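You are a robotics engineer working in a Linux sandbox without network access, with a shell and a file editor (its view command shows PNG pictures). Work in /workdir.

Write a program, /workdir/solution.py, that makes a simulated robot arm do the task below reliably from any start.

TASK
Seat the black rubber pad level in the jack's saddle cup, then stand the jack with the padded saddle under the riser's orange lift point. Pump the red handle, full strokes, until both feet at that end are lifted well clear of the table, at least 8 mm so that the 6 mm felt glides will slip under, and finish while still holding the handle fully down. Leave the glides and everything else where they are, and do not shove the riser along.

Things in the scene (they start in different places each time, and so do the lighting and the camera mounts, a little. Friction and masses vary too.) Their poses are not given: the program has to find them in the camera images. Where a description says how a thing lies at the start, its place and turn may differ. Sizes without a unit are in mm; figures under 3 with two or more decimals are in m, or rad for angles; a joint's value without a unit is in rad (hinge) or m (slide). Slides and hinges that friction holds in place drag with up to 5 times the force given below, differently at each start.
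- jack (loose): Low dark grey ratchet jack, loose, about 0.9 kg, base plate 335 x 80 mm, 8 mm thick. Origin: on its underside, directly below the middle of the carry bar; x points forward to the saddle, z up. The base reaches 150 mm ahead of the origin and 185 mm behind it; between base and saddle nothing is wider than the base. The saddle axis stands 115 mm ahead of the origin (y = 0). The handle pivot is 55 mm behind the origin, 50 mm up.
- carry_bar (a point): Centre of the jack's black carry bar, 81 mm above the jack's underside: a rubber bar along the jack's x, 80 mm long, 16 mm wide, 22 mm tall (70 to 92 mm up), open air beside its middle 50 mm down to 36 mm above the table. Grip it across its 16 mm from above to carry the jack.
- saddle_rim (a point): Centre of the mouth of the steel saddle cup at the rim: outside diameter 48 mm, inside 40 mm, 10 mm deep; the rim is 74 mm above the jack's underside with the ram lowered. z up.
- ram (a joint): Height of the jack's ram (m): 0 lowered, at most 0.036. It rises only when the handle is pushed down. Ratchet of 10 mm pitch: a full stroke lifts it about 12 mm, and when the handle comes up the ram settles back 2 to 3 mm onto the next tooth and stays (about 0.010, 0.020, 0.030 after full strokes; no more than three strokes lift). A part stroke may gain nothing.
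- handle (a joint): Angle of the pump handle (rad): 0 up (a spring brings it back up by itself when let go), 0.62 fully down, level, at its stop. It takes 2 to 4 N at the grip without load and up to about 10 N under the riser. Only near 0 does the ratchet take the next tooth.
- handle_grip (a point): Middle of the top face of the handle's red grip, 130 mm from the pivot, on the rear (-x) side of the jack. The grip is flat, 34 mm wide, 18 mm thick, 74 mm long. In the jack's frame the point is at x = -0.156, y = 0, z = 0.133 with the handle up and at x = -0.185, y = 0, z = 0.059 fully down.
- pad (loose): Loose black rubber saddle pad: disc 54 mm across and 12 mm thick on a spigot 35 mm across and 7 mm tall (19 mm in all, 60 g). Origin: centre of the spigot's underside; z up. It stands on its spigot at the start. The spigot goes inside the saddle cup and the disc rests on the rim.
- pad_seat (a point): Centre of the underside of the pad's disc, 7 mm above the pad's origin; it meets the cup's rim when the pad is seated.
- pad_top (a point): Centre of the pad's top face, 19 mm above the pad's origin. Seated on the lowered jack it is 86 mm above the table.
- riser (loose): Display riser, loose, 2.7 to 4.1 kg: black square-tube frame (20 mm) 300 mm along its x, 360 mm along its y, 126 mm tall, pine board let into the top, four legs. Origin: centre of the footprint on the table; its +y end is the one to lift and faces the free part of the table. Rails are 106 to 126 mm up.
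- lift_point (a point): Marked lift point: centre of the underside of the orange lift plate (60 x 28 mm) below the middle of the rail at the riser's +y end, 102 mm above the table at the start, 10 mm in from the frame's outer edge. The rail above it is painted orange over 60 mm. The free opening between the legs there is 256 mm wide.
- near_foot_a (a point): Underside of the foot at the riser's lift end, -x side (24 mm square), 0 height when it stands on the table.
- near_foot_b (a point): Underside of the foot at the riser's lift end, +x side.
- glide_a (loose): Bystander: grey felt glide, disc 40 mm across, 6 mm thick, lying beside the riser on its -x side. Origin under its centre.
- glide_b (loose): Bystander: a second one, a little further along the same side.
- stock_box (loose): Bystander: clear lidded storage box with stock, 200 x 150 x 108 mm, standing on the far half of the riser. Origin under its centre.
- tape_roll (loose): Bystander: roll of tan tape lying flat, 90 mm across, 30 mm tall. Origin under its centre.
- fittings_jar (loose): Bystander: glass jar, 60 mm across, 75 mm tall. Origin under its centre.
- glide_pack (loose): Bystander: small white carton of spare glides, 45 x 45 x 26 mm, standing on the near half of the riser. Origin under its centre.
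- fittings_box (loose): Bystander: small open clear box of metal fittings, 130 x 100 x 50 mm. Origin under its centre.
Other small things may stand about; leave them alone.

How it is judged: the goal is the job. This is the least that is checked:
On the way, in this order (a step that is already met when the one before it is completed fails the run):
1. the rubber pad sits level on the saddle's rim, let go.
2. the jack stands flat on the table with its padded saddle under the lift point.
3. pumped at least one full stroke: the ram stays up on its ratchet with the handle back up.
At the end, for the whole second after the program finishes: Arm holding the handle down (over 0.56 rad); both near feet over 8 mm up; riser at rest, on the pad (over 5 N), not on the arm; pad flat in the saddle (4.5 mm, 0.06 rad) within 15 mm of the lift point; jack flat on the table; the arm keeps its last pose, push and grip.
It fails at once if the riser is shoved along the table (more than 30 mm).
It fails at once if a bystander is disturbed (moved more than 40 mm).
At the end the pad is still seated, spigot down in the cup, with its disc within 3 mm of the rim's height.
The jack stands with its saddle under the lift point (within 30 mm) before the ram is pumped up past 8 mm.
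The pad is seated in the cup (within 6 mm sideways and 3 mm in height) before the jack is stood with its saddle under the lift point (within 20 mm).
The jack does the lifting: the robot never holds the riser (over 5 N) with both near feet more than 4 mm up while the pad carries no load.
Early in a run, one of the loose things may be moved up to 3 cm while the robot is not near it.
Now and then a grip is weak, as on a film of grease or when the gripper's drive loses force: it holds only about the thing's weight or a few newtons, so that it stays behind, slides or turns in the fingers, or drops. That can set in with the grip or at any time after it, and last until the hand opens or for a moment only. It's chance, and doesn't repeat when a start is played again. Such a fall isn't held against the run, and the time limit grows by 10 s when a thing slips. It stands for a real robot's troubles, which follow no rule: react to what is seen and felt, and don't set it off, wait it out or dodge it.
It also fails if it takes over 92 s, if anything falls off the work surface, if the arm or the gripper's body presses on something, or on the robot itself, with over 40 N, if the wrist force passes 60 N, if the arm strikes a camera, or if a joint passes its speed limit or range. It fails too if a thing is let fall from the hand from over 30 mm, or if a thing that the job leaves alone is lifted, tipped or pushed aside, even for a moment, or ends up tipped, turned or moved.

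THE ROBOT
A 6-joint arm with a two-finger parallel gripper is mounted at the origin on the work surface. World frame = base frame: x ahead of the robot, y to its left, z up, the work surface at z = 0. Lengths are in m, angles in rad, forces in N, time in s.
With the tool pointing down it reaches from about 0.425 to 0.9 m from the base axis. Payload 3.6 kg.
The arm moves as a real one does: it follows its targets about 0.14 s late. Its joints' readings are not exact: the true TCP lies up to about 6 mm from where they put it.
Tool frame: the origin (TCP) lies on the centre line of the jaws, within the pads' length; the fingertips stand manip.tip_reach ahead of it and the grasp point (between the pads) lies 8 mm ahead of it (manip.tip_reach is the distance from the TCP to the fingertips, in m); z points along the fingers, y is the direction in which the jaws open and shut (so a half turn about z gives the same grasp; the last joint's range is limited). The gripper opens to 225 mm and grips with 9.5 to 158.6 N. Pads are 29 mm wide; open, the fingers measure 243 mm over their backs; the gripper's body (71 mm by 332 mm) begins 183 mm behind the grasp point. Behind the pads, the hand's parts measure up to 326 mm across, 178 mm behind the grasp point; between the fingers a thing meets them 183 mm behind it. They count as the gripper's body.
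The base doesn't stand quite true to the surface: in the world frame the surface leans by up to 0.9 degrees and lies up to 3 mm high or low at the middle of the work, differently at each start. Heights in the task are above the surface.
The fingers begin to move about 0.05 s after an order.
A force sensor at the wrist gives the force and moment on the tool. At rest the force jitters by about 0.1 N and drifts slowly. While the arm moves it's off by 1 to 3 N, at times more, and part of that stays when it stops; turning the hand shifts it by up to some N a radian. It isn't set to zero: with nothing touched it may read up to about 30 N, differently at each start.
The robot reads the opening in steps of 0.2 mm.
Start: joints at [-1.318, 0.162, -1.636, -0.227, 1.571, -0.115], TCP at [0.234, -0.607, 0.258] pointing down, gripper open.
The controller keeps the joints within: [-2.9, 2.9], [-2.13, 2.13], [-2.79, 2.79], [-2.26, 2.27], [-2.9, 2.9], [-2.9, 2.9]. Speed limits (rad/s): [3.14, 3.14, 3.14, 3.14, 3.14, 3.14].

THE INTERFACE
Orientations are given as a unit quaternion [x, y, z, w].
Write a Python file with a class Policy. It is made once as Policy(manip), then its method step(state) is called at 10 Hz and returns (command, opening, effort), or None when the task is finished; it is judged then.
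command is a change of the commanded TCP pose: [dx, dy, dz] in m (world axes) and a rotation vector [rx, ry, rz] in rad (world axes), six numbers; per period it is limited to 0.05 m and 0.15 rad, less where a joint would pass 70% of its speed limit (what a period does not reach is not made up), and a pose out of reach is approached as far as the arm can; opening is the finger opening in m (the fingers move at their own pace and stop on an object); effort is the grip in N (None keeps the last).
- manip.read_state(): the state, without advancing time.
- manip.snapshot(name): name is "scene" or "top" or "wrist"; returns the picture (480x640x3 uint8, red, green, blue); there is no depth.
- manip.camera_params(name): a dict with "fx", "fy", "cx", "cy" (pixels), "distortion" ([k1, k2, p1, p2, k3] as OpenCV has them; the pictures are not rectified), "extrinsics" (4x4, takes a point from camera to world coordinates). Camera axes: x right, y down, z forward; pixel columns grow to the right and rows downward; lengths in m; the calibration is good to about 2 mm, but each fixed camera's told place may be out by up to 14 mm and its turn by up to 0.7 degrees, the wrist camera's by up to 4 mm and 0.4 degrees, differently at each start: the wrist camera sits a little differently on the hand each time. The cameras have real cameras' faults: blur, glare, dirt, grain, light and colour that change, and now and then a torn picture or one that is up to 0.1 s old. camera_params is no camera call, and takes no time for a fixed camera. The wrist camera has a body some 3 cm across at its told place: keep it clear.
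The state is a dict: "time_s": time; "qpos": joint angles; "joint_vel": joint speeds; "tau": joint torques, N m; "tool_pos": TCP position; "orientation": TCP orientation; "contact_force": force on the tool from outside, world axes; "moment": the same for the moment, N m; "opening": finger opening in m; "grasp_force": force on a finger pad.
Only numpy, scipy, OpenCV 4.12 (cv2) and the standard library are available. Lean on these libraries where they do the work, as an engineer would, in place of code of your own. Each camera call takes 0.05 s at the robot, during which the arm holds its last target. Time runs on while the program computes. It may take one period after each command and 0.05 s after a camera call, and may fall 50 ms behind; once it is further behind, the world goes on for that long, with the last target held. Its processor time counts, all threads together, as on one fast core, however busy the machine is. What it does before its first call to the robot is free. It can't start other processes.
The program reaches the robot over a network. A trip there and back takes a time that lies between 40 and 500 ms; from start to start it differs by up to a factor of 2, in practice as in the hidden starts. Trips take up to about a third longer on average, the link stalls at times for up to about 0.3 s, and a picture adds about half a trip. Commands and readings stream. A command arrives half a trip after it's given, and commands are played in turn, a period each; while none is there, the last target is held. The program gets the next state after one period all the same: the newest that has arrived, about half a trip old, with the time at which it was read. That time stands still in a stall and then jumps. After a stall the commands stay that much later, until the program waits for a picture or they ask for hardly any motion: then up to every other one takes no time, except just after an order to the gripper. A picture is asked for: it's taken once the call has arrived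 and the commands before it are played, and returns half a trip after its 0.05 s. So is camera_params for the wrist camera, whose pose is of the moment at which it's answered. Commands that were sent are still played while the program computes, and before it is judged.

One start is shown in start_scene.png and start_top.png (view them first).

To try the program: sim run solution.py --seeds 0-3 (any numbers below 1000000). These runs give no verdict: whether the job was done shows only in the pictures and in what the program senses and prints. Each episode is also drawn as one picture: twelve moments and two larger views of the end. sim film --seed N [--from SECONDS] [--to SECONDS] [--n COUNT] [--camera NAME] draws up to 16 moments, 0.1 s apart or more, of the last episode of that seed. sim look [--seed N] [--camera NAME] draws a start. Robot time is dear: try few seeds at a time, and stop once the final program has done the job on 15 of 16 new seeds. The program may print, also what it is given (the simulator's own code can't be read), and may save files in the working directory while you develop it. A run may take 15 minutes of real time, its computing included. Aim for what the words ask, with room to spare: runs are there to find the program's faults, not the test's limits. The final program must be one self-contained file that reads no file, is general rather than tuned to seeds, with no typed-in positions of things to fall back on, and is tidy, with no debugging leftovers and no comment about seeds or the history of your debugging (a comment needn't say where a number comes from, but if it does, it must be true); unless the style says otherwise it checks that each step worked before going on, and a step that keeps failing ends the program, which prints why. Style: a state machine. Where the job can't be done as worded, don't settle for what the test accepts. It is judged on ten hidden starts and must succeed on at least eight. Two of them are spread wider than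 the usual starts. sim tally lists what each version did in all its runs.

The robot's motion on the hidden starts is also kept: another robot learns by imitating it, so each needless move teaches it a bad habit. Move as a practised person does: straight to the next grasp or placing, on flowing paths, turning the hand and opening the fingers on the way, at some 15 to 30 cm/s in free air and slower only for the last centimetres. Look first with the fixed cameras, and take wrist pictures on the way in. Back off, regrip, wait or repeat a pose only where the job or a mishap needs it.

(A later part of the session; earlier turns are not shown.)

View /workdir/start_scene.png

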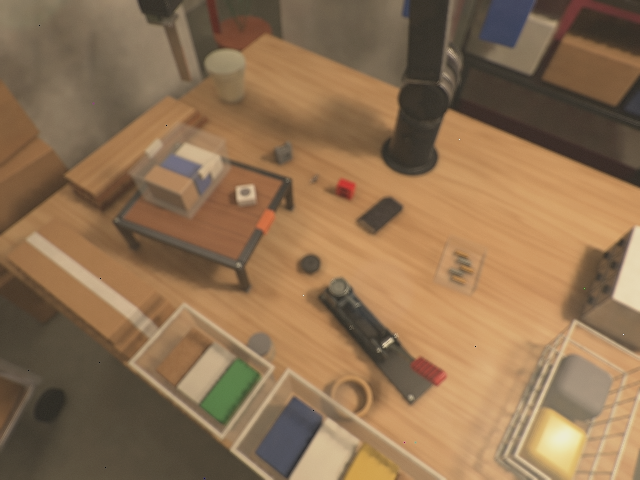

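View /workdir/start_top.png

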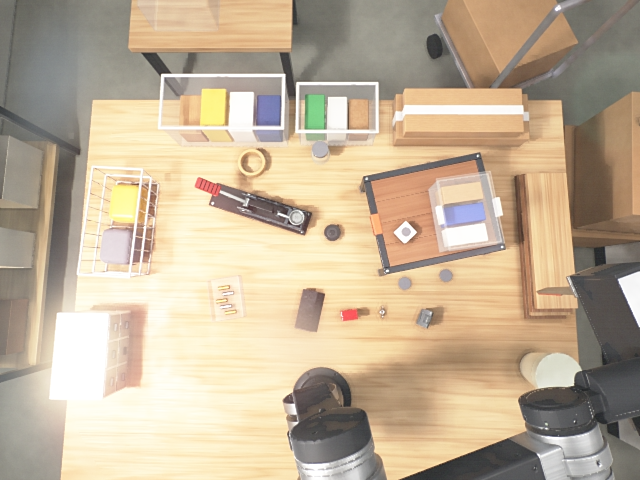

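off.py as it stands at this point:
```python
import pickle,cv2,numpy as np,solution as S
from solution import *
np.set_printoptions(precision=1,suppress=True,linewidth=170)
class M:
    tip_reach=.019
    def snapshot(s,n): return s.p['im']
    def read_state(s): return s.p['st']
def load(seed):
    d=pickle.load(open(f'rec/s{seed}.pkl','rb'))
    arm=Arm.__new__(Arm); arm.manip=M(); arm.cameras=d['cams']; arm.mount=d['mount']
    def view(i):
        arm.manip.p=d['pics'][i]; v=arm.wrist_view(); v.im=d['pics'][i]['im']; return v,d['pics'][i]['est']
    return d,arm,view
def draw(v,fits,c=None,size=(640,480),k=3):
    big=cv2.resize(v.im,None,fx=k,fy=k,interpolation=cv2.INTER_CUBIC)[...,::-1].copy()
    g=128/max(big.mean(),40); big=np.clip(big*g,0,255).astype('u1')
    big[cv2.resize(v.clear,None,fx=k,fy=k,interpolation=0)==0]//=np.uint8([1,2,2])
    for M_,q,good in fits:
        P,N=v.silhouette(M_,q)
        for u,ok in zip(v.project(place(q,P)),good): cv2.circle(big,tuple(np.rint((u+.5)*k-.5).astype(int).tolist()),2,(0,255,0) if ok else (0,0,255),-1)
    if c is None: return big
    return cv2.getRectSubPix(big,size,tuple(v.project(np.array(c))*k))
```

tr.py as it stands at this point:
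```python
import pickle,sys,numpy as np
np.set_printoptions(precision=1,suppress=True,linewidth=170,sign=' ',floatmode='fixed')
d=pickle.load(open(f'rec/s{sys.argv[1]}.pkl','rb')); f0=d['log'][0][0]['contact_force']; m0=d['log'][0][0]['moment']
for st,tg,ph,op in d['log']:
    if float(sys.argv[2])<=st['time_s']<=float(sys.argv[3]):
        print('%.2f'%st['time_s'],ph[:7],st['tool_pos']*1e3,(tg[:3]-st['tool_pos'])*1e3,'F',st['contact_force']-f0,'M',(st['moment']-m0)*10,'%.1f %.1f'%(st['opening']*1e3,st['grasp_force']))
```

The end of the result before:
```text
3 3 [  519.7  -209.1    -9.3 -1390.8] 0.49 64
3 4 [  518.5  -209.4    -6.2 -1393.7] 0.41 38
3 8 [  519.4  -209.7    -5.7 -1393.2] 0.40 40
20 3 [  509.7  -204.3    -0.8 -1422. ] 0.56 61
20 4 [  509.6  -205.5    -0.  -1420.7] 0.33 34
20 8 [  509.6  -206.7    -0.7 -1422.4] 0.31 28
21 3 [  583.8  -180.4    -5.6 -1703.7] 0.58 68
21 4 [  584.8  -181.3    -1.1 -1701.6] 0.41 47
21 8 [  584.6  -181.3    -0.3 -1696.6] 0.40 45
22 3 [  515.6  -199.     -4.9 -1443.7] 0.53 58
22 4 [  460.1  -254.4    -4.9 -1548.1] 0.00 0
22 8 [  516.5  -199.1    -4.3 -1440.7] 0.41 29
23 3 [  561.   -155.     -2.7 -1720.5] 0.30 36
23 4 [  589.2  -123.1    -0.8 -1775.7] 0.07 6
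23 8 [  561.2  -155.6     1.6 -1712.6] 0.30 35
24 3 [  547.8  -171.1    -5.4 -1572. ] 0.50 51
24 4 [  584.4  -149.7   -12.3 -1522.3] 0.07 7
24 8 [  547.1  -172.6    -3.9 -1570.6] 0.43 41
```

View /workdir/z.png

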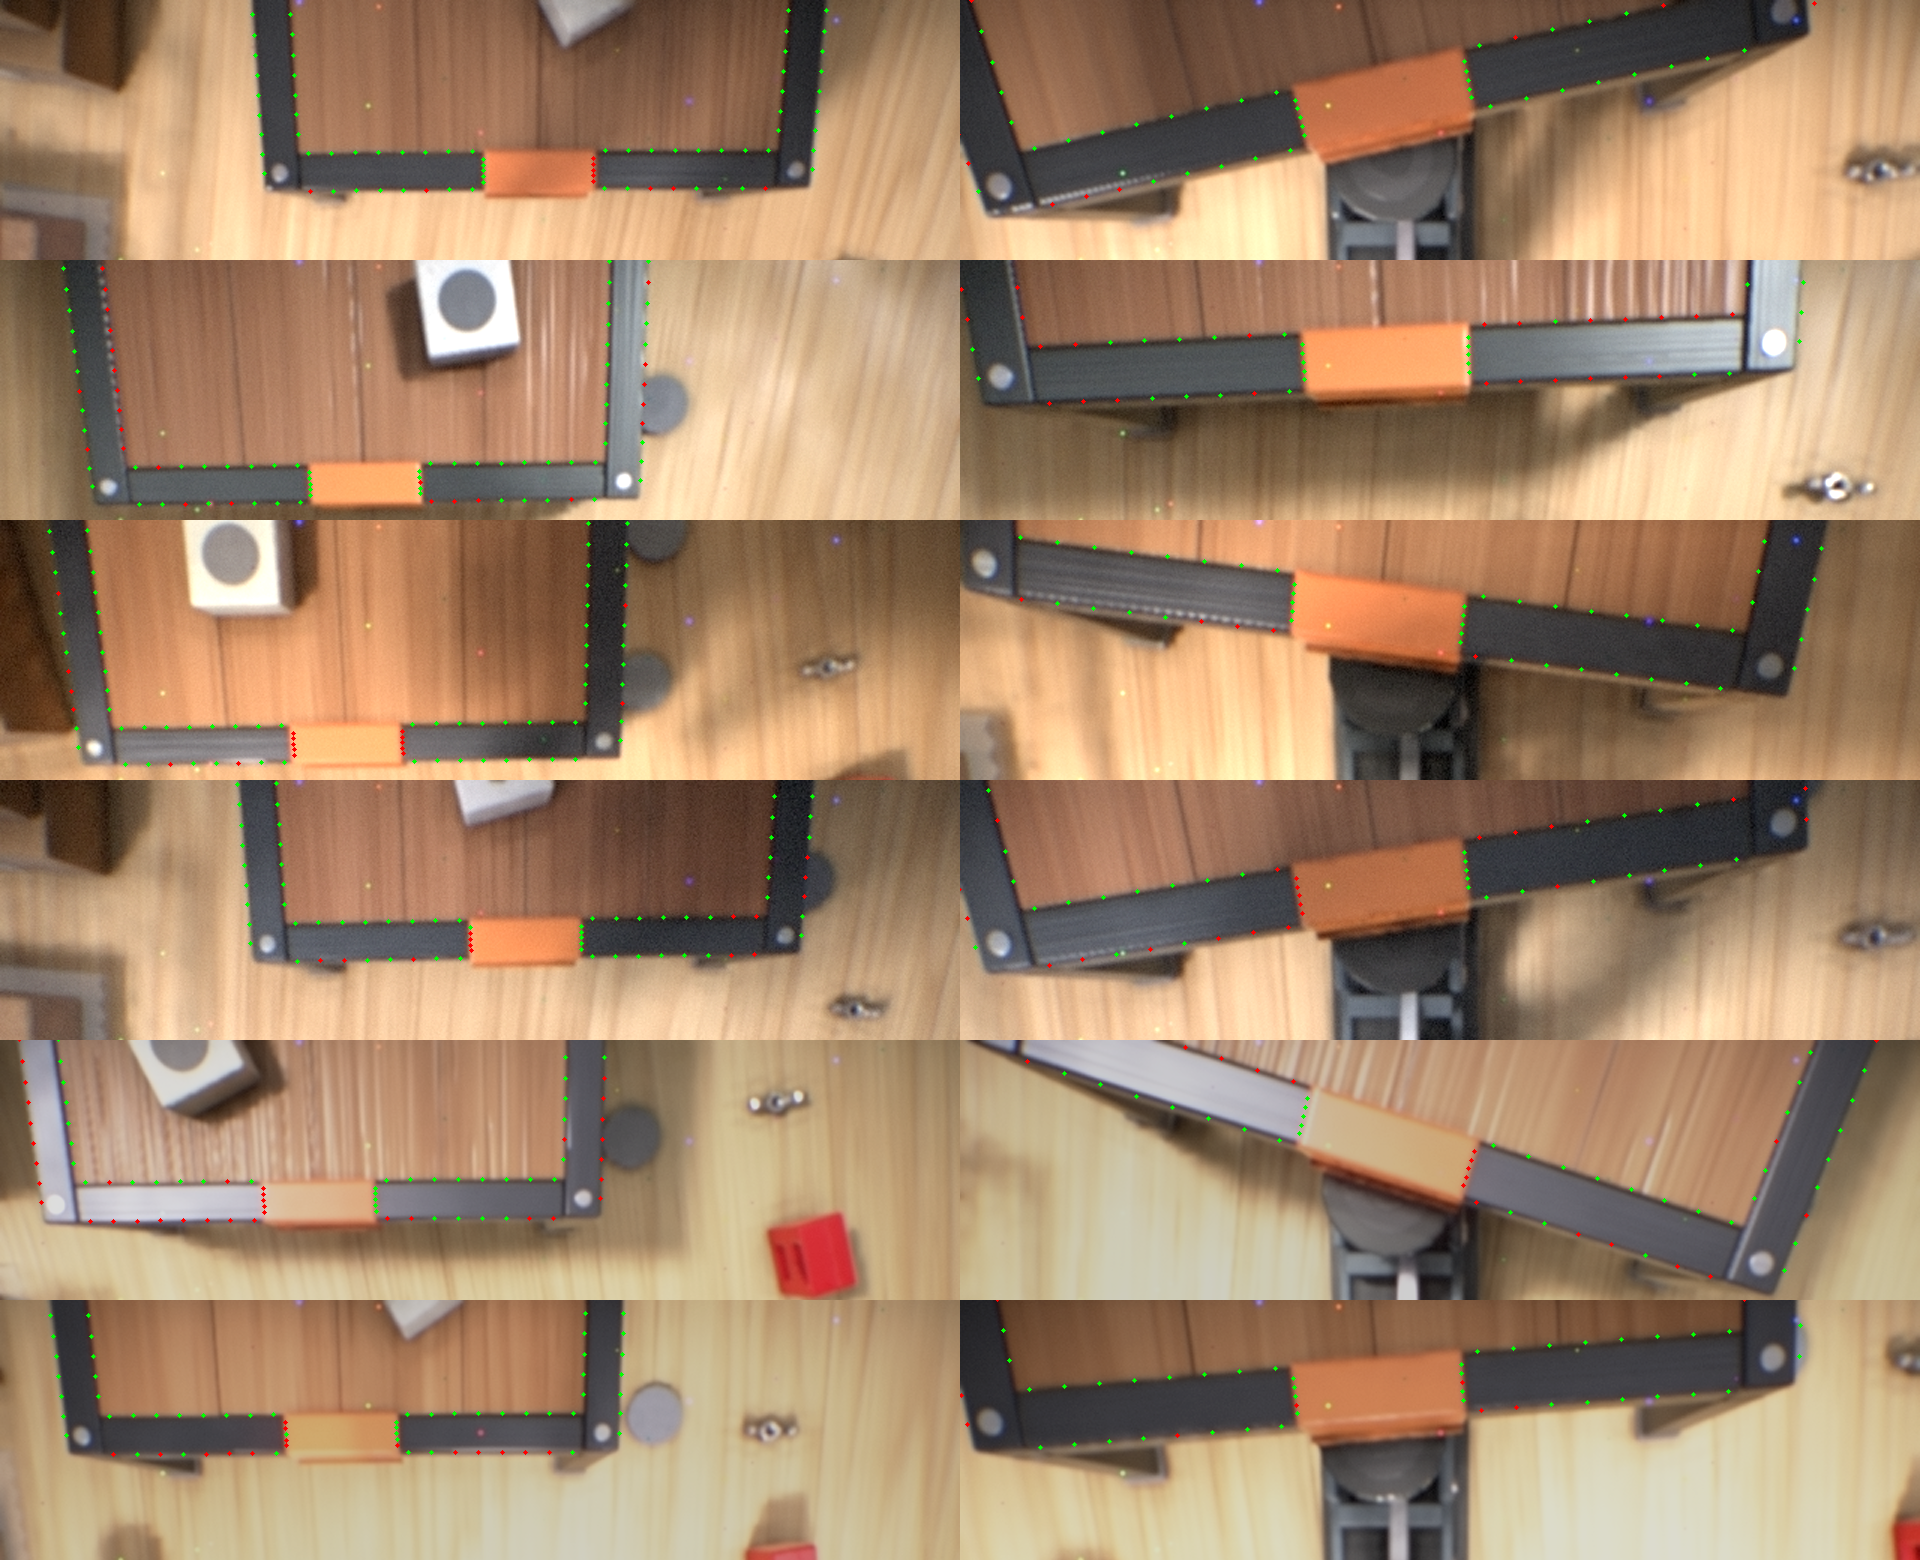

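```bash
cd /workdir; cat > t6.py <<'E'
from off import *
rows=[]
for seed in (3,20,21,22,23,24):
    d,arm,view=load(seed); row=[]
    st=d['pics'][3]['st']; t=st['time_s']
    L=[l for l in d['log'] if t-.45<l[0]['time_s']<t+.2]
    print(seed,'pic',t,st['tool_pos']*1e3,[('%.2f'%l[0]['time_s'],(l[0]['tool_pos']-st['tool_pos'])*1e3) for l in L])
    v,e=view(3); q,s=v.search(PAD,e['pad'],.05,gap=.004); q,g=v.refine(PAD,q,(.005,.005,.01,1e-6)); print('  pad P1',q*1e3,s,g.sum())
    v,e=view(4); q,s=v.search(PAD,e['pad'],.05,gap=.004); q,g=v.refine(PAD,q,(.005,.005,.01,1e-6)); print('  pad P1b',q*1e3,s,g.sum())
    row.append(draw(v,[(PAD,q,g)],q[:3],(320,320)))
    v,e=view(5); q=shifted(arm.pose,z=-.026);q,g=v.refine(PAD,q,(.005,.005,.0001,1e-6),reach=6); held=local(arm.pose,q[:3]); print('  held',held*1e3,g.sum())
    row.append(draw(v,[(PAD,q,g)],q[:3],(320,320)))
    if seed==20: continue
    v,e=view(6); pad=shifted(arm.pose,*held)
    q2,g2=v.refine(PAD,pad,(.003,.003,.0001,1e-6),None,reach=3); print('  held2',local(arm.pose,q2[:3])*1e3,g2.sum())
    row.append(draw(v,[(PAD,q2,g2)],q2[:3],(320,320)))
    v.hide(np.vstack([place(pad, PAD[:, [0, 1, k]]) for k in (2, 3)]), 2)
    j,s=v.search(JACK,np.r_[e['jack'][:2],d['pics'][7]['est']['jack'][2],e['jack'][3]],.045,.06,gap=.005); j,g=v.refine(JACK,j,(.005,.005,.001,.03))
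    c,s2=v.search(RIM,shifted(j,x=SADDLE_X,z=RIM_Z),.006,gap=.002,finest=.001,steel=True); c,g2=v.refine(RIM,c,(.003,.003,.0005,1e-6),STEEL_ON_DARK,3)
    print('  jack P2',j*1e3,s,g.sum(),local(j,c[:3])*1e3,s2,g2.sum())
    row.append(draw(v,[(JACK,j,g),(RIM,c,g2)],c[:3],(320,320)))
    v,e=view(7); cl=v.clear.copy(); v.hide(place(shifted(j, x=SADDLE_X, z=RIM_Z - PAD_SEAT), PAD[:, :3]), 4)
    j3,g=v.refine(JACK,j,(.003,.003,.002,.03),reach=5); v.clear=cl
    q,g2=v.refine(PAD,shifted(j3,x=SADDLE_X,z=.067),(.003,.003,.0005,1e-6),None,reach=4)
    print('  jack P3',j3*1e3,g.sum(),local(j3,q[:3])*1e3,g2.sum())
    row.append(draw(v,[(JACK,j3,g),(PAD,q,g2)],q[:3],(320,320)))
    v,e=view(9); j,s=v.search(JACK,e['jack'],.03,.06,gap=.004); j,g=v.refine(JACK,j,(.005,.005,.002,.03)); print('  P5',local(e['jack'],j[:3])*1e3,s,g.sum())
    row.append(draw(v,[(JACK,j,g)],place(j,[-.185,0,0]),(320,320)))
    rows.append(np.hstack(row))
cv2.imwrite('z.png',np.vstack(rows))
E
python3 t6.py
```

View /workdir/z.png

```text
3 pic 3.6333 [551.5 -89.2 209.7] [('3.27', array([-5.4, -9.1,  6.4])), ('3.37', array([-1.7, -2.5,  2.7])), ('3.47', array([-0.5, -0.5,  1. ])), ('3.81', array([ 0.1,  0.1, -0.4]))]
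  pad P1 [  545.6   -62.9    -2.2 -1399.6] 0.5752821 35
  pad P1b [  525.2   -60.3   -11.7 -1399.6] 0.4978952 32
  held [  1.9   1.4 -26. ] 8
  held2 [  2.2   1.7 -26.1] 8
  jack P2 [  534.6   327.8    -7.7 -1384.9] 0.2555289 25 [115.1  -1.   74. ] 0.33113566 21
  jack P3 [  535.1   325.8    -7.  -1380.1] 33 [115.9  -2.1  74.7] 16
  P5 [-4.3  6.8  2.5] 0.48054022 53
20 pic 3.3833 [ 455.4 -126.6  210.9] [('2.94', array([ -5.4, -11.2,   6.4])), ('3.04', array([-1.8, -3.6,  3.3])), ('3.14', array([-0.4, -0.8,  1.5])), ('3.24', array([-0.1, -0.2,  0.6])), ('3.56', array([ 0. ,  0.1, -0.3]))]
  pad P1 [  456.1  -108.8     5.  -1432.6] 0.6503317 39
  pad P1b [  437.9  -118.9     2.6 -1432.6] 0.611089 23
  held [  0.2   1.1 -26. ] 19
21 pic 3.8 [542.5 -90.6 210.9] [('3.42', array([-0.5, -2.5,  3.9])), ('3.52', array([ 0.1, -0.7,  1.9])), ('3.62', array([ 0. , -0.2,  0.8])), ('3.98', array([-0. ,  0.1, -0.3]))]
  pad P1 [  533.2   -91.2    10.8 -1714.9] 0.5318678 28
  pad P1b [  536.5   -85.9   -11.1 -1714.9] 0.5029849 33
  held [  2.    3.5 -26. ] 8
  held2 [  2.4   2.4 -26. ] 10
  jack P2 [  587.5   230.7     2.3 -1666.6] 0.23646982 23 [113.2   1.1  73.4] 0.49282667 20
  jack P3 [  586.    231.2    -5.8 -1642.4] 28 [113.6  -0.5  84.6] 21
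  P5 [ 2.7 -1.1 -2. ] 0.4128288 48
22 pic 3.8417 [545.6 -75.2 210.8] [('3.46', array([-3.2, -5.4,  4.3])), ('3.56', array([-1. , -1.3,  1.8])), ('3.66', array([-0.3, -0.3,  0.7])), ('4.01', array([ 0.1,  0.1, -0.2]))]
  pad P1 [  538.1    41.9     0.7 -1459. ] 0.24363554 17
  pad P1b [  528.5    57.3   -11.1 -1459. ] 0.54015833 38
  held [  1.9   1.9 -26. ] 10
  held2 [  2.5   0.5 -26.1] 13
  jack P2 [  524.3   279.3    -3.7 -1849.5] 0.21803503 18 [114.2   0.6  73.8] 0.28056479 18
  jack P3 [  522.5   277.6    -7.6 -1834.1] 29 [115.5   1.2  67.1] 15
  P5 [0.5 1.  0.3] 0.43772516 47
23 pic 3.7917 [513.1 -27.4 210.9] [('3.35', array([ -5.3, -11.5,   6.5])), ('3.45', array([-1.6, -3.8,  3.2])), ('3.55', array([-0.4, -0.9,  1.4])), ('3.65', array([-0.1, -0.2,  0.6])), ('3.98', array([-0. ,  0.1, -0.3]))]
  pad P1 [  517.1    40.6     5.9 -1725.9] 0.59771067 39
  pad P1b [  518.5    40.7     1.1 -1725.9] 0.7115671 39
  held [ -1.  -0. -26.] 21
  held2 [ -1.1   0.5 -26. ] 23
  jack P2 [  471.1   282.9     1.8 -1414.1] 0.25539258 25 [114.6   1.1  73.7] 0.43300977 24
  jack P3 [  471.    283.2    -2.  -1407.7] 29 [115.5   2.9  67.8] 20
  P5 [ 0.4  0.6 -0.8] 0.42111295 53
24 pic 3.7417 [495.8 -42.6 211. ] [('3.38', array([-2.7, -6. ,  4.3])), ('3.48', array([-0.7, -1.6,  2. ])), ('3.58', array([-0.1, -0.4,  0.8])), ('3.90', array([ 0. ,  0.1, -0.3]))]
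  pad P1 [  526.3     5.6   -17.6 -1574.9] 0.46174386 34
  pad P1b [  526.      3.7   -11.8 -1574.9] 0.5175931 37
  held [  3.1   2.3 -26. ] 15
  held2 [  2.8   1.  -26.1] 20
  jack P2 [  580.    256.7     0.6 -1205.5] 0.20781909 21 [115.8  -0.9  73.8] 0.23015554 16
  jack P3 [  580.9   255.     -1.9 -1199.3] 26 [117.    0.4  67.7] 21
  P5 [-13.1   2.9  -4.1] 0.38537854 52
```

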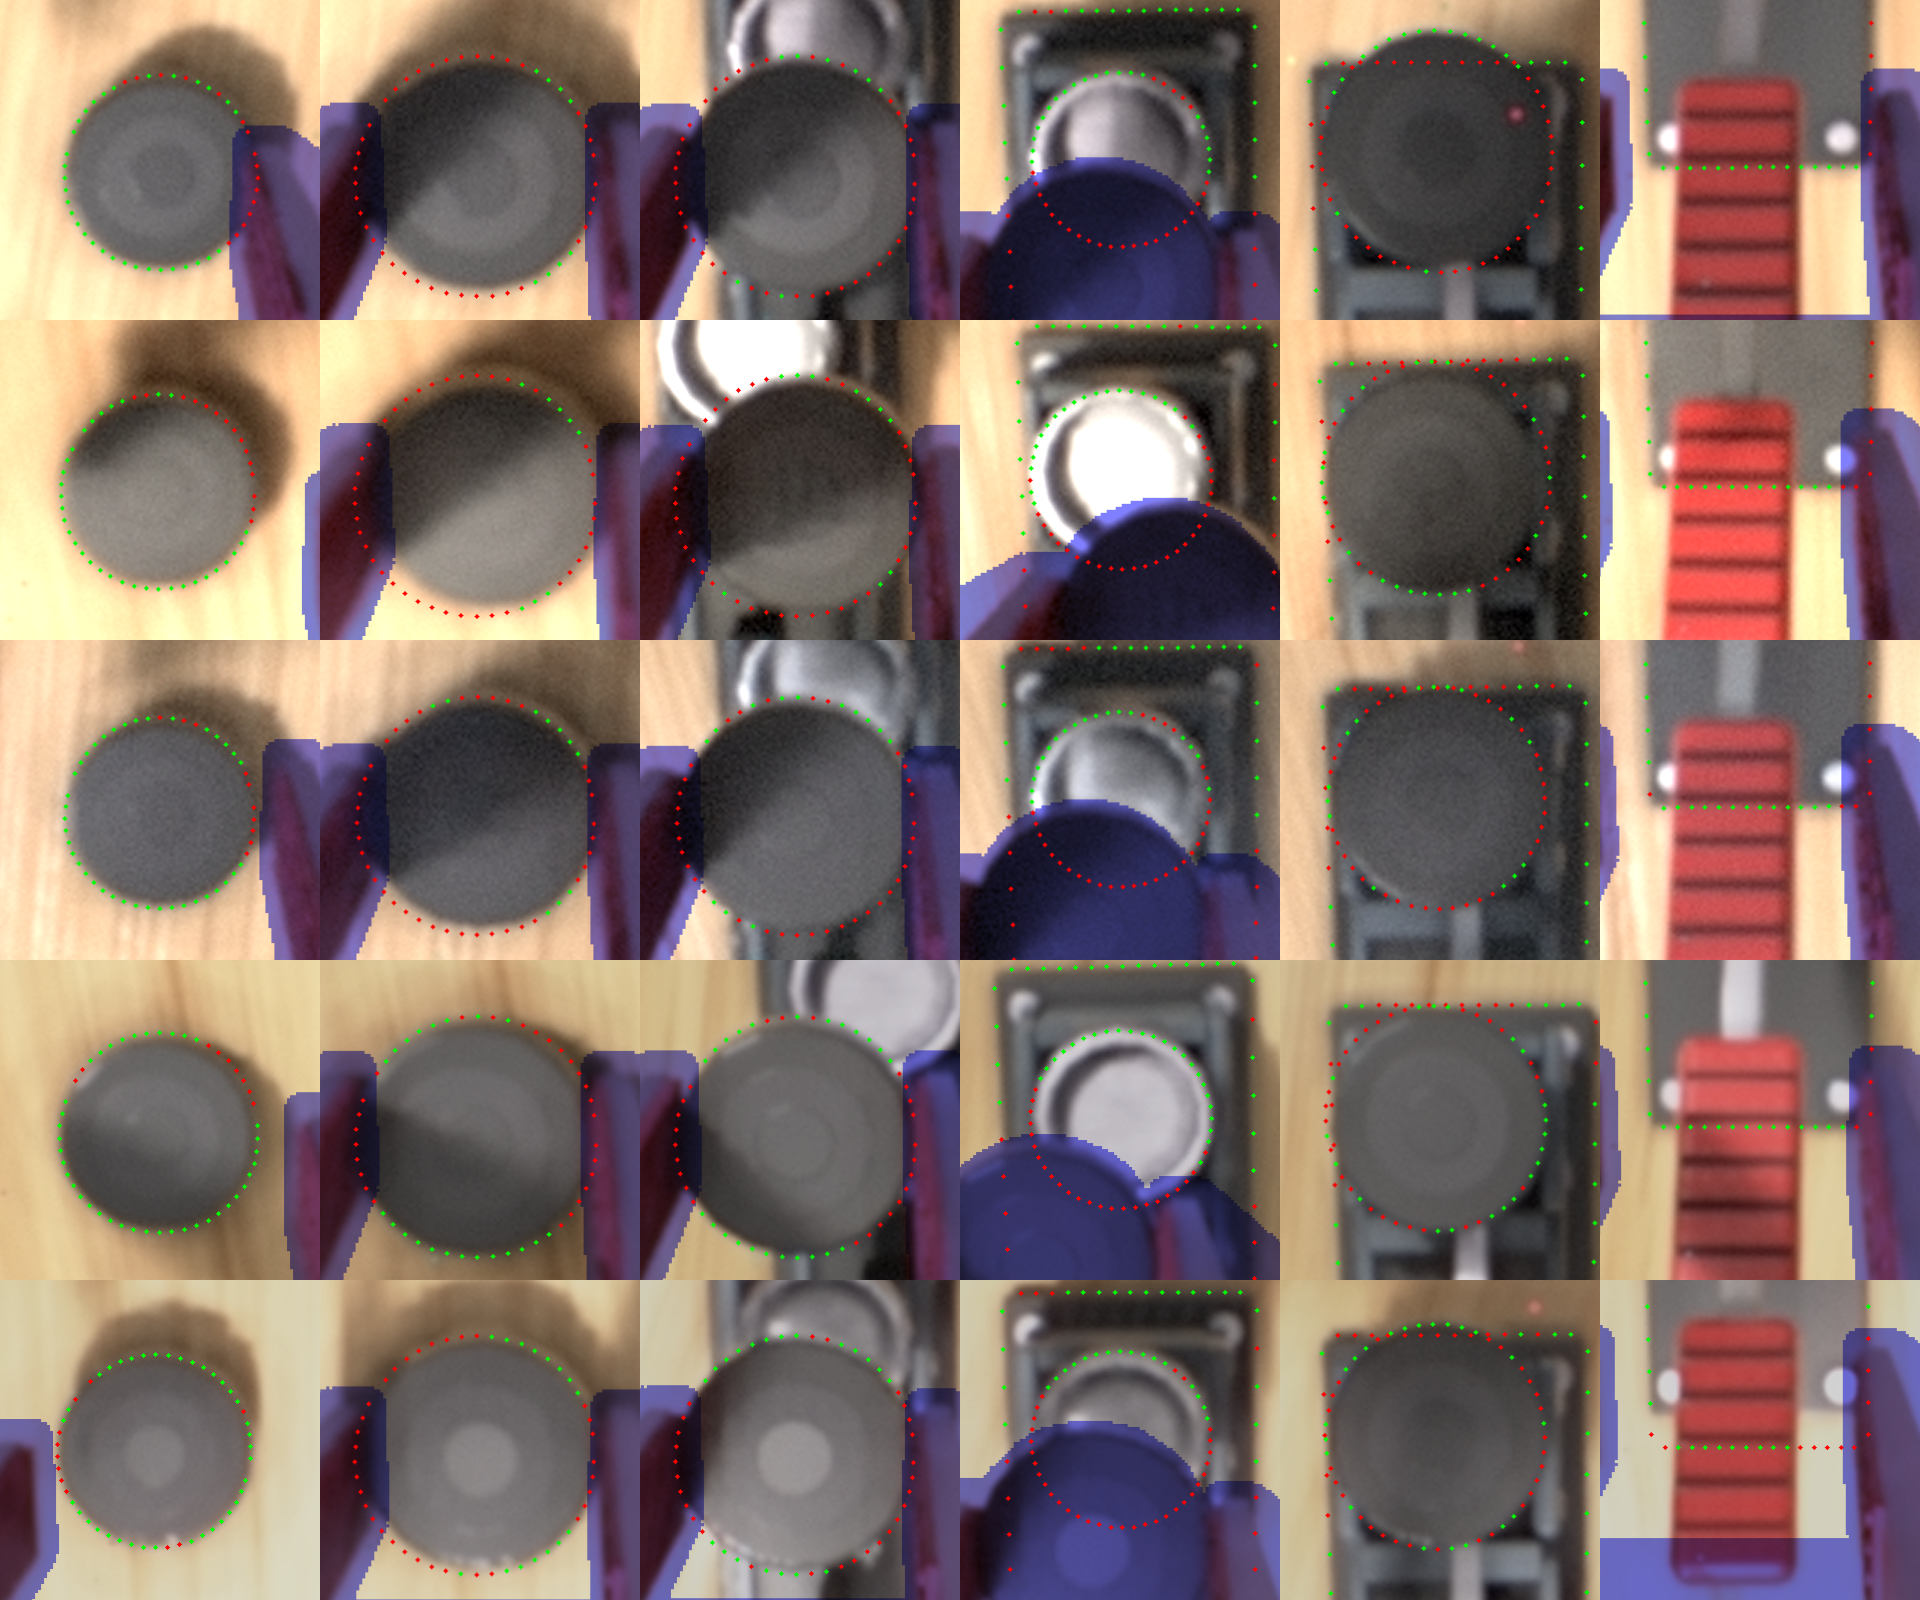

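```bash
cd /workdir; python3 tr.py 21 15.5 17 ; echo; python3 tr.py 21 19 20.6; echo;  python3 tr.py 23 21 23.4; echo; python3 tr.py 22 13 14.4; echo; python3 tr.py 22 27 38.5 | awk 'NR%2'
```

```text
15.54 take_ja [ 586.4  230.8   91.9] [-0.4  0.4 -3.2] F [ 0.7  0.1 -0.8] M [-0.0  0.2  0.3] 45.9 0.0
15.64 take_ja [ 586.4  230.8   89.9] [-0.3  0.4 -1.2] F [ 0.0 -0.6  0.6] M [-0.4  0.8  0.4] 41.4 0.0
15.74 take_ja [ 586.4  230.8   89.6] [-0.4  0.4 -0.8] F [ 0.2 -0.6  1.1] M [-0.4  0.9  0.3] 29.1 0.0
15.84 take_ja [ 586.6  230.8   89.6] [-0.5  0.4 -0.9] F [-1.0 -4.3  8.8] M [-8.8 20.3 -0.2] 15.8 13.9
15.94 carry_j [ 586.5  230.9   89.6] [-0.5  0.3 -0.2] F [ 0.6  0.7  0.8] M [ 2.9  2.8 -0.0] 15.4 80.0
16.04 carry_j [ 586.5  230.9   89.6] [-0.5  0.3  1.8] F [ 0.8  0.9  0.8] M [ 3.3  2.3  0.0] 15.4 80.0
16.14 carry_j [ 586.5  230.9   89.6] [-0.5  0.3  4.5] F [ 0.7  0.8  0.8] M [ 3.4  2.5 -0.1] 15.4 80.0
16.24 carry_j [ 586.5  230.9   89.6] [-0.5  0.3  6.5] F [ 0.8  0.8  0.8] M [ 3.3  2.5 -0.0] 15.4 80.0
16.34 carry_j [ 586.4  230.8   89.5] [-0.3  0.4  7.2] F [  6.5   1.5  15.0] M [  6.0 -17.4   0.0] 15.4 80.1
16.44 carry_j [ 584.8  230.4   89.6] [ 1.3 -2.2  7.1] F [ 4.7  1.3  8.9] M [  4.8 -13.5   0.0] 15.4 80.0
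16.54 carry_j [ 583.1  230.0   89.6] [  2.9 -10.7   6.9] F [ 2.9  0.5  2.4] M [ 4.1 -9.7  0.3] 15.4 79.9
16.64 carry_j [ 581.5  229.5   89.7] [  4.4 -25.3   6.5] F [-0.2 -0.3 -9.0] M [ 1.2 -1.0  0.5] 15.4 79.9
16.74 carry_j [ 581.9  228.5   91.7] [  3.9 -42.3   4.2] F [-1.0  2.6 -9.5] M [ 7.1  1.7  0.4] 15.4 79.9
16.84 carry_j [ 585.7  221.6   96.1] [  0.0 -53.4  -0.5] F [ 2.2  3.3 -6.4] M [ 7.1 -4.9  0.6] 15.4 79.9
16.94 carry_j [ 586.0  207.4   96.9] [ -0.4 -57.2  -1.6] F [-0.1  0.8 -9.0] M [ 3.9  1.4  0.3] 15.4 79.9

19.10 carry_j [583.7 -53.5  93.2] [ 0.9 -3.0 -1.3] F [  0.7  -0.7 -10.7] M [-2.8  1.6  0.1] 15.8 11.6
19.20 carry_j [584.2 -53.5  93.2] [ 0.8 -6.7 -2.2] F [ 0.3  1.2 -8.7] M [ 4.5  0.9  0.3] 15.8 12.0
19.30 carry_j [584.2 -54.4  92.9] [ 0.9 -9.0 -2.7] F [ 0.2  0.5 -8.0] M [ 1.9  1.2  0.2] 15.8 12.0
19.40 carry_j [584.5 -56.5  92.4] [ 0.8 -8.4 -2.5] F [ 0.2  0.8 -6.1] M [ 2.1  2.1 -0.2] 15.8 12.0
19.50 carry_j [585.4 -59.8  92.2] [-0.1 -5.5 -2.4] F [ 0.2  1.9 -2.3] M [ 5.4  3.3 -0.2] 16.0 12.1
19.60 carry_j [586.1 -62.7  91.9] [-0.9 -2.6  0.0] F [-0.9  2.3  3.8] M [ 9.0  7.1 -0.1] 16.0 12.1
19.70 carry_j [586.8 -64.4  91.9] [-1.5 -0.9  0.0] F [-0.4  3.2  7.7] M [ 12.3   6.7   0.1] 16.0 12.2
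19.80 carry_j [586.9 -65.2  91.9] [-1.6 -0.1  0.0] F [ 0.3  1.8 -0.1] M [ 6.3  3.9  0.2] 16.0 12.1
19.90 carry_j [587.6 -65.7  92.5] [-2.3  0.4 -0.6] F [ 1.0 -0.5  0.2] M [-0.6 -0.7  0.4] 20.6 0.0
20.00 carry_j [587.4 -65.7  92.5] [-2.1  0.4 -0.5] F [ 1.0 -0.3  0.1] M [-0.4 -0.4  0.4] 32.9 0.0
20.10 carry_j [586.4 -65.5  91.8] [-1.1  0.2  0.1] F [ 0.5 -0.3 -0.6] M [-0.5 -0.4  0.6] 46.1 0.0
20.20 carry_j [585.9 -65.4  91.5] [-0.5  0.1  3.5] F [ 0.1 -0.3  0.4] M [-0.2  0.1  0.3] 57.4 0.0
20.30 carry_j [585.6 -65.3  91.3] [  0.2   1.0  12.6] F [ 0.3 -0.2  0.3] M [-0.0  0.0  0.4] 59.6 0.0
20.40 carry_j [585.0 -65.2  91.1] [  1.3   6.5  26.9] F [-1.0 -0.0 -1.5] M [ 0.3  1.8  0.2] 60.0 0.0
20.50 carry_j [584.9 -65.1  94.3] [  1.9  19.9  39.9] F [ 0.2 -0.4 -1.8] M [-0.1  0.4  0.2] 60.0 0.0
20.60 carry_j [585.3 -65.1 102.7] [  1.7  40.6  46.5] F [ 0.5 -2.2 -1.4] M [-2.2  0.5  0.3] 60.0 0.0

21.04 carry_j [542.4 -28.6  94.0] [-0.4 -1.6 -1.2] F [ 0.3 -0.8 -8.8] M [ 0.0  0.1 -0.7] 15.4 80.0
21.35 carry_j [542.1 -29.7  93.6] [ 0.4 -2.9 -1.5] F [-0.1  0.5 -8.7] M [ 3.6 -0.2 -1.1] 15.8 12.0
21.45 carry_j [542.1 -29.9  93.6] [ 1.0 -6.1 -2.5] F [-0.2 -0.2 -9.3] M [ 1.1  0.9 -0.5] 15.8 12.0
21.55 carry_j [541.8 -30.9  92.9] [ 1.8 -7.7 -2.5] F [ 0.1  0.3 -9.3] M [ 2.0 -0.0 -0.5] 15.8 12.0
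21.65 carry_j [541.4 -33.1  91.6] [ 2.5 -6.6 -1.5] F [ 0.2 -0.2 -9.3] M [ 1.7  0.6 -0.9] 15.8 12.0
21.75 carry_j [541.3 -35.9  90.3] [ 2.6 -4.0 -0.3] F [ 0.2 -0.3 -9.1] M [ 1.1 -0.3 -0.9] 15.8 12.0
21.85 carry_j [542.0 -38.3  89.8] [ 2.5 -2.1 -0.6] F [ 0.5 -0.6 -9.7] M [ 0.7  0.4 -0.8] 15.8 12.0
21.95 carry_j [543.0 -39.6  90.1] [ 1.7 -0.8 -1.7] F [ 0.3 -0.5 -9.2] M [ 0.8 -0.2 -0.7] 15.8 12.0
22.05 carry_j [543.6 -40.2  90.0] [ 1.2 -0.2 -2.4] F [ 0.0  0.1 -8.9] M [ 1.3  0.5 -0.8] 15.8 12.0
22.15 carry_j [544.2 -40.5  89.5] [ 0.5  0.3 -2.7] F [-0.4 -0.1 -9.1] M [ 1.3  0.4 -0.7] 15.8 12.0
22.24 carry_j [544.8 -40.7  89.1] [-0.4  0.7 -3.1] F [-0.3 -0.2 -9.3] M [ 1.7  0.3 -0.8] 15.8 12.0
22.35 carry_j [545.7 -40.9  88.8] [-1.8  1.2 -3.6] F [-0.1  0.2 -9.5] M [ 1.4  0.6 -0.7] 15.8 12.0
22.44 carry_j [546.5 -41.0  88.8] [-3.4  1.7 -4.3] F [-0.0  0.1 -9.3] M [ 1.5  0.6 -0.7] 15.8 12.0
22.55 carry_j [547.5 -41.3  89.0] [-5.4  2.4 -5.4] F [-0.3  0.2 -9.3] M [ 1.5  0.8 -0.8] 15.8 12.0
22.64 carry_j [547.4 -41.3  88.6] [-6.3  2.7 -5.8] F [ 0.3 -0.3 -8.4] M [ 0.7 -0.6 -0.7] 15.8 12.0
22.75 carry_j [546.4 -41.0  87.6] [-2.6  1.1  0.0] F [-6.3  1.2 16.1] M [ 3.1 22.6 -0.5] 16.0 12.0
22.85 carry_j [546.5 -41.1  87.5] [-2.6  1.2  0.1] F [-7.3 -0.2 25.9] M [ 0.2 24.9 -0.9] 16.0 12.0
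22.95 carry_j [546.5 -41.1  87.5] [-2.6  1.2  0.2] F [-9.0  0.4 27.3] M [ 0.5 31.6 -0.8] 16.0 12.0
23.05 carry_j [543.9 -40.5  85.6] [-0.1  0.6  2.0] F [ 0.2 -0.7  0.4] M [-0.3 -0.6 -0.7] 23.4 0.0
23.15 carry_j [542.2 -40.1  84.6] [ 1.6  0.2  3.1] F [ 0.1 -0.3 -0.9] M [-0.1 -0.0 -0.7] 36.0 0.0
23.25 carry_j [542.5 -40.2  85.0] [ 1.3  0.3  2.7] F [ 0.3 -0.7 -1.2] M [-0.6 -0.4 -0.7] 49.5 0.0
23.35 carry_j [543.1 -40.3  86.1] [ 1.0  0.3  4.5] F [ 0.2 -0.1  0.4] M [ 0.0  0.1 -0.7] 58.6 0.0

13.03 seat_pa [ 492.5  171.0  110.9] [ -0.8  -0.9 -11.0] F [-0.7 -0.5 -0.6] M [ 2.1 -2.0  0.7] 53.7 12.0
13.12 seat_pa [ 491.9  170.1  106.3] [-0.2 -0.0 -6.7] F [-0.7 -0.3 -0.8] M [ 2.3 -2.2  0.6] 53.7 12.0
13.22 seat_pa [ 491.8  169.8  102.9] [-0.0  0.3 -4.3] F [-0.7  0.0 -0.8] M [ 2.6 -2.3  0.7] 53.7 12.0
13.32 seat_pa [ 491.7  169.8  101.0] [-0.0  0.4 -3.4] F [-0.1  0.3 -0.4] M [ 2.7 -2.5  0.8] 53.7 12.0
13.43 seat_pa [ 491.8  169.8  100.2] [-0.1  0.5 -3.6] F [-0.1  0.2  0.0] M [ 2.7 -2.2  0.8] 53.7 12.0
13.53 seat_pa [ 491.9  169.8   99.4] [-0.3  0.5 -3.8] F [-0.0  0.1 -0.3] M [ 2.8 -2.5  0.8] 53.7 12.0
13.62 seat_pa [ 491.9  169.8   98.5] [-0.3  0.6 -3.8] F [-0.2  0.2 -0.1] M [ 2.6 -2.3  0.6] 53.7 12.0
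13.72 seat_pa [ 491.9  169.8   97.4] [-0.3  0.7 -3.8] F [-0.5  0.3 -0.1] M [ 2.8 -2.3  0.8] 53.7 12.0
13.82 seat_pa [ 491.8  169.8   96.4] [-0.3  0.8 -3.8] F [-0.4  0.7 -0.3] M [ 2.8 -2.3  0.6] 53.7 12.0
13.93 seat_pa [ 491.8  169.8   95.4] [-0.3  0.8 -3.8] F [-0.3  0.3 -0.1] M [ 2.7 -2.3  0.8] 53.7 12.0
14.03 seat_pa [ 491.8  169.8   94.4] [-0.3  0.9 -3.8] F [-0.4  0.2 -0.3] M [ 2.7 -2.3  0.7] 53.7 12.0
14.12 seat_pa [ 492.0  169.9   93.6] [-0.6  0.9 -4.0] F [ 0.2  1.0  1.7] M [ 5.8 -4.2  0.7] 53.7 12.0
14.22 seat_pa [ 492.4  170.0   93.0] [-0.7  0.1  0.0] F [ 0.6  2.3  4.4] M [10.2 -6.1  0.6] 53.7 12.0
14.32 seat_pa [ 492.8  170.0   92.3] [-1.1  0.0  0.7] F [ 1.7  3.6  3.3] M [ 9.4 -6.5  0.7] 53.7 12.0

27.05 pump [ 523.0   90.3   78.4] [-0.2  0.5 -3.2] F [-0.8 -2.6  2.3] M [-6.9  0.3  0.4] 0.4 1.1
27.25 pump [ 522.9   90.5   76.8] [-0.2  0.2 -3.2] F [-0.4 -1.9  2.5] M [-5.0 -0.8  0.3] 0.4 1.1
27.45 pump [ 522.9   90.5   75.2] [-0.2  0.0 -3.2] F [-0.1  0.0  2.6] M [ 2.1 -1.9  0.2] 0.4 1.2
27.65 pump [ 522.9   90.6   73.7] [-0.2 -0.3 -3.3] F [ 0.4 -0.1  3.0] M [ 1.4 -3.4  0.4] 0.4 1.4
27.85 pump [ 523.4   90.7   72.7] [-0.6 -0.8  2.8] F [-3.4  0.8 14.0] M [  2.8  11.5   0.1] 0.4 6.9
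28.05 pump [ 523.7   90.7   72.5] [-0.9 -4.6 22.6] F [-3.6  0.5 15.8] M [ 2.3 11.7 -0.2] 0.4 7.8
28.25 pump [ 518.2   90.4   75.7] [  4.5 -14.4  47.4] F [-0.5  1.2 -0.5] M [ 3.9 -3.2  0.1] 0.4 0.7
28.45 pump [ 518.1   85.5   98.6] [  4.6 -21.7  48.2] F [-1.4  0.9  0.6] M [ 4.7 -0.8  0.3] 0.4 0.4
28.65 pump [ 518.7   74.3  125.1] [  4.0 -14.5  32.1] F [-0.4 -0.1  0.5] M [ 1.8 -0.8  0.2] 0.4 0.2
28.85 pump [ 519.1   64.9  144.7] [ 3.5 -4.9 11.5] F [ 0.2 -1.8  0.9] M [-1.5 -0.8  0.4] 0.4 0.3
29.05 pump [ 521.3   61.3  154.7] [  1.4   3.4 -10.3] F [-0.5 -0.2  1.4] M [ 1.2 -1.2  0.1] 0.4 0.0
29.25 pump [ 524.3   60.9  156.5] [ -1.5  13.5 -29.3] F [ 0.5 -0.4  3.7] M [ 1.3 -1.9  0.1] 0.4 0.0
29.45 pump [ 525.3   66.5  142.2] [ -2.5  15.9 -33.3] F [ 0.5 -0.5  1.7] M [ 2.4 -2.8  0.3] 0.4 0.6
29.65 pump [ 524.6   76.3  123.3] [ -1.7  11.0 -31.3] F [ 0.1  1.4  2.7] M [ 6.7 -2.3  0.0] 0.4 1.1
29.85 pump [ 524.5   83.4  105.0] [ -1.6   5.9 -23.5] F [-1.4  1.6  5.3] M [ 9.2  3.1  0.2] 0.4 2.7
30.05 pump [ 524.6   87.1   90.5] [ -1.7   3.0 -14.6] F [-2.0 -1.2  7.9] M [ 0.6  6.7  0.5] 0.4 3.7
30.25 pump [ 524.6   88.5   81.8] [-1.7  1.7 -6.7] F [-2.6 -1.9  7.0] M [-2.8  7.9  0.4] 0.4 3.7
30.45 pump [ 524.6   89.0   78.0] [-1.7  1.3 -2.9] F [-3.0 -2.5  7.2] M [-6.7  8.9  0.5] 0.4 3.7
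30.65 pump [ 524.6   89.0   77.5] [-1.8  1.2 -2.5] F [-3.0 -3.0  7.7] M [-8.3  9.0  0.7] 0.4 3.7
30.85 pump [ 524.6   89.0   77.5] [-1.8  1.2 -2.4] F [-2.9 -3.1  7.8] M [-8.4  9.0  0.5] 0.4 3.7
31.05 pump [ 524.6   89.0   77.5] [-1.8  1.2 -2.4] F [-2.8 -3.1  7.8] M [-8.4  9.0  0.7] 0.4 3.7
31.25 pump [ 524.6   89.0   77.5] [-1.8  1.2 -2.4] F [-2.8 -3.0  7.8] M [-8.3  9.0  0.8] 0.4 3.7
31.45 pump [ 524.6   89.0   77.5] [-2.8  1.9 -4.0] F [-2.8 -3.1  7.8] M [-8.4  8.9  0.7] 0.4 3.7
31.65 pump [ 524.6   89.1   77.2] [-3.8  2.5 -5.3] F [-0.6 -5.2  7.2] M [-16.5   0.9   0.5] 0.4 3.6
31.85 pump [ 524.3   89.2   76.1] [-4.5  3.0 -5.9] F [ 2.5 -6.8  7.6] M [-20.8  -9.9   0.2] 0.4 3.6
32.05 pump [ 523.5   89.6   74.6] [-4.3  3.1 -6.0] F [ 2.5 -7.7  7.8] M [-22.8 -10.8   0.1] 0.4 3.6
32.25 pump [ 523.1   89.9   73.3] [-3.9  3.0 -6.3] F [ 1.5 -8.4 11.8] M [-26.8  -6.9   0.6] 0.4 5.7
32.45 pump [ 523.1   90.0   72.3] [-0.3 -0.1  3.0] F [-5.3 -9.4 23.8] M [-30.8  17.7   0.1] 0.4 11.7
32.65 pump [ 523.1   90.0   72.1] [-0.3 -4.0 22.7] F [-0.2 -8.8 25.4] M [-30.3  -1.4   0.4] 0.4 12.4
32.85 pump [ 520.4   89.5   77.7] [  2.3 -13.5  45.1] F [ 2.2  1.5  4.2] M [  8.7 -11.0  -0.2] 0.4 2.9
33.05 pump [ 519.7   84.2  100.1] [  3.0 -20.4  46.6] F [ 0.2 -0.1  0.9] M [ 4.6 -2.5  0.2] 0.4 0.5
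33.25 pump [ 519.9   72.9  126.3] [  2.8 -13.1  30.6] F [ 0.2 -0.1  0.9] M [ 1.5 -1.7  0.2] 0.4 0.1
33.45 pump [ 520.2   63.6  145.8] [ 2.5 -3.5 10.2] F [-0.4 -0.9  0.8] M [-0.5 -1.0  0.2] 0.4 0.2
33.65 pump [ 521.7   60.5  155.0] [  1.0   4.2 -10.8] F [-0.3 -0.6  1.6] M [ 1.4 -1.4  0.3] 0.4 0.0
33.85 pump [ 524.5   60.2  156.5] [ -1.8  14.2 -29.6] F [ 0.0  0.0  4.3] M [ 1.7 -1.7  0.3] 0.4 0.0
34.05 pump [ 525.2   66.1  141.9] [ -2.4  16.3 -33.3] F [ 1.0  0.2  2.3] M [ 2.5 -3.0  0.0] 0.4 0.8
34.25 pump [ 525.0   76.3  123.6] [ -2.2  11.1 -31.9] F [-1.8  2.3  9.2] M [ 10.8   4.6   0.3] 0.4 3.8
34.45 pump [ 525.0   83.3  105.3] [ -2.2   6.0 -24.1] F [-2.0  2.7  9.4] M [ 10.9   5.8   0.4] 0.4 4.2
34.65 pump [ 524.8   87.1   90.5] [ -2.0   3.0 -14.8] F [-1.6  2.3  7.9] M [ 10.7   4.7   0.2] 0.4 3.8
34.85 pump [ 524.8   88.6   81.7] [-1.9  1.7 -6.9] F [-1.8  0.8  7.9] M [ 6.3  5.7  0.3] 0.4 3.8
35.05 pump [ 524.7   89.0   77.9] [-1.9  1.2 -3.1] F [-2.0 -0.1  7.6] M [ 3.2  6.1  0.3] 0.4 3.8
35.25 pump [ 524.7   89.1   77.3] [-1.9  1.1 -2.6] F [-2.4 -0.3  7.9] M [ 2.5  7.4  0.5] 0.4 3.8
35.45 pump [ 524.7   89.1   77.3] [-1.9  1.1 -2.5] F [-2.4 -0.3  8.1] M [ 2.6  7.5  0.4] 0.4 3.8
35.65 pump [ 524.7   89.1   77.3] [-1.9  1.1 -2.5] F [-2.3 -0.2  8.2] M [ 2.7  7.5  0.5] 0.4 3.8
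35.85 pump [ 524.7   89.1   77.3] [-1.9  1.1 -2.5] F [-2.5 -0.2  7.9] M [ 2.6  7.5  0.5] 0.4 3.8
36.05 pump [ 524.7   89.1   77.3] [-3.0  1.8 -4.1] F [-2.1 -0.1  8.0] M [ 2.4  7.6  0.4] 0.4 3.8
36.25 pump [ 524.7   89.2   77.0] [-4.0  2.4 -5.5] F [-0.1 -3.0  7.6] M [-6.7 -0.9  0.3] 0.4 3.7
36.45 pump [ 524.3   89.4   75.9] [-4.6  2.6 -5.9] F [ 2.6 -7.7  7.5] M [-24.4 -10.1   0.1] 0.4 3.6
36.65 pump [ 523.4   90.0   74.4] [-4.1  2.3 -6.0] F [ 3.0 -7.3  7.6] M [-22.7 -11.8   0.5] 0.4 3.7
36.85 pump [ 523.0   90.1   73.1] [-0.2  0.1  0.0] F [ 0.9 -7.7 14.3] M [-26.0  -4.1   0.5] 0.4 6.7
37.24 pump [ 523.1   90.2   72.6] [-0.2  0.0  0.6] F [ 1.1 -7.7 19.8] M [-27.6  -5.0   0.7] 0.4 9.5
37.44 pump [ 523.1   90.2   72.6] [-0.2  0.0  0.5] F [ 1.8 -7.8 19.2] M [-27.8  -6.6   0.7] 0.4 9.1
37.64 done [ 523.1   90.2   72.6] [-0.2  0.0  0.5] F [ 1.5 -8.0 19.1] M [-27.8  -6.8   1.0] 0.4 9.1
```

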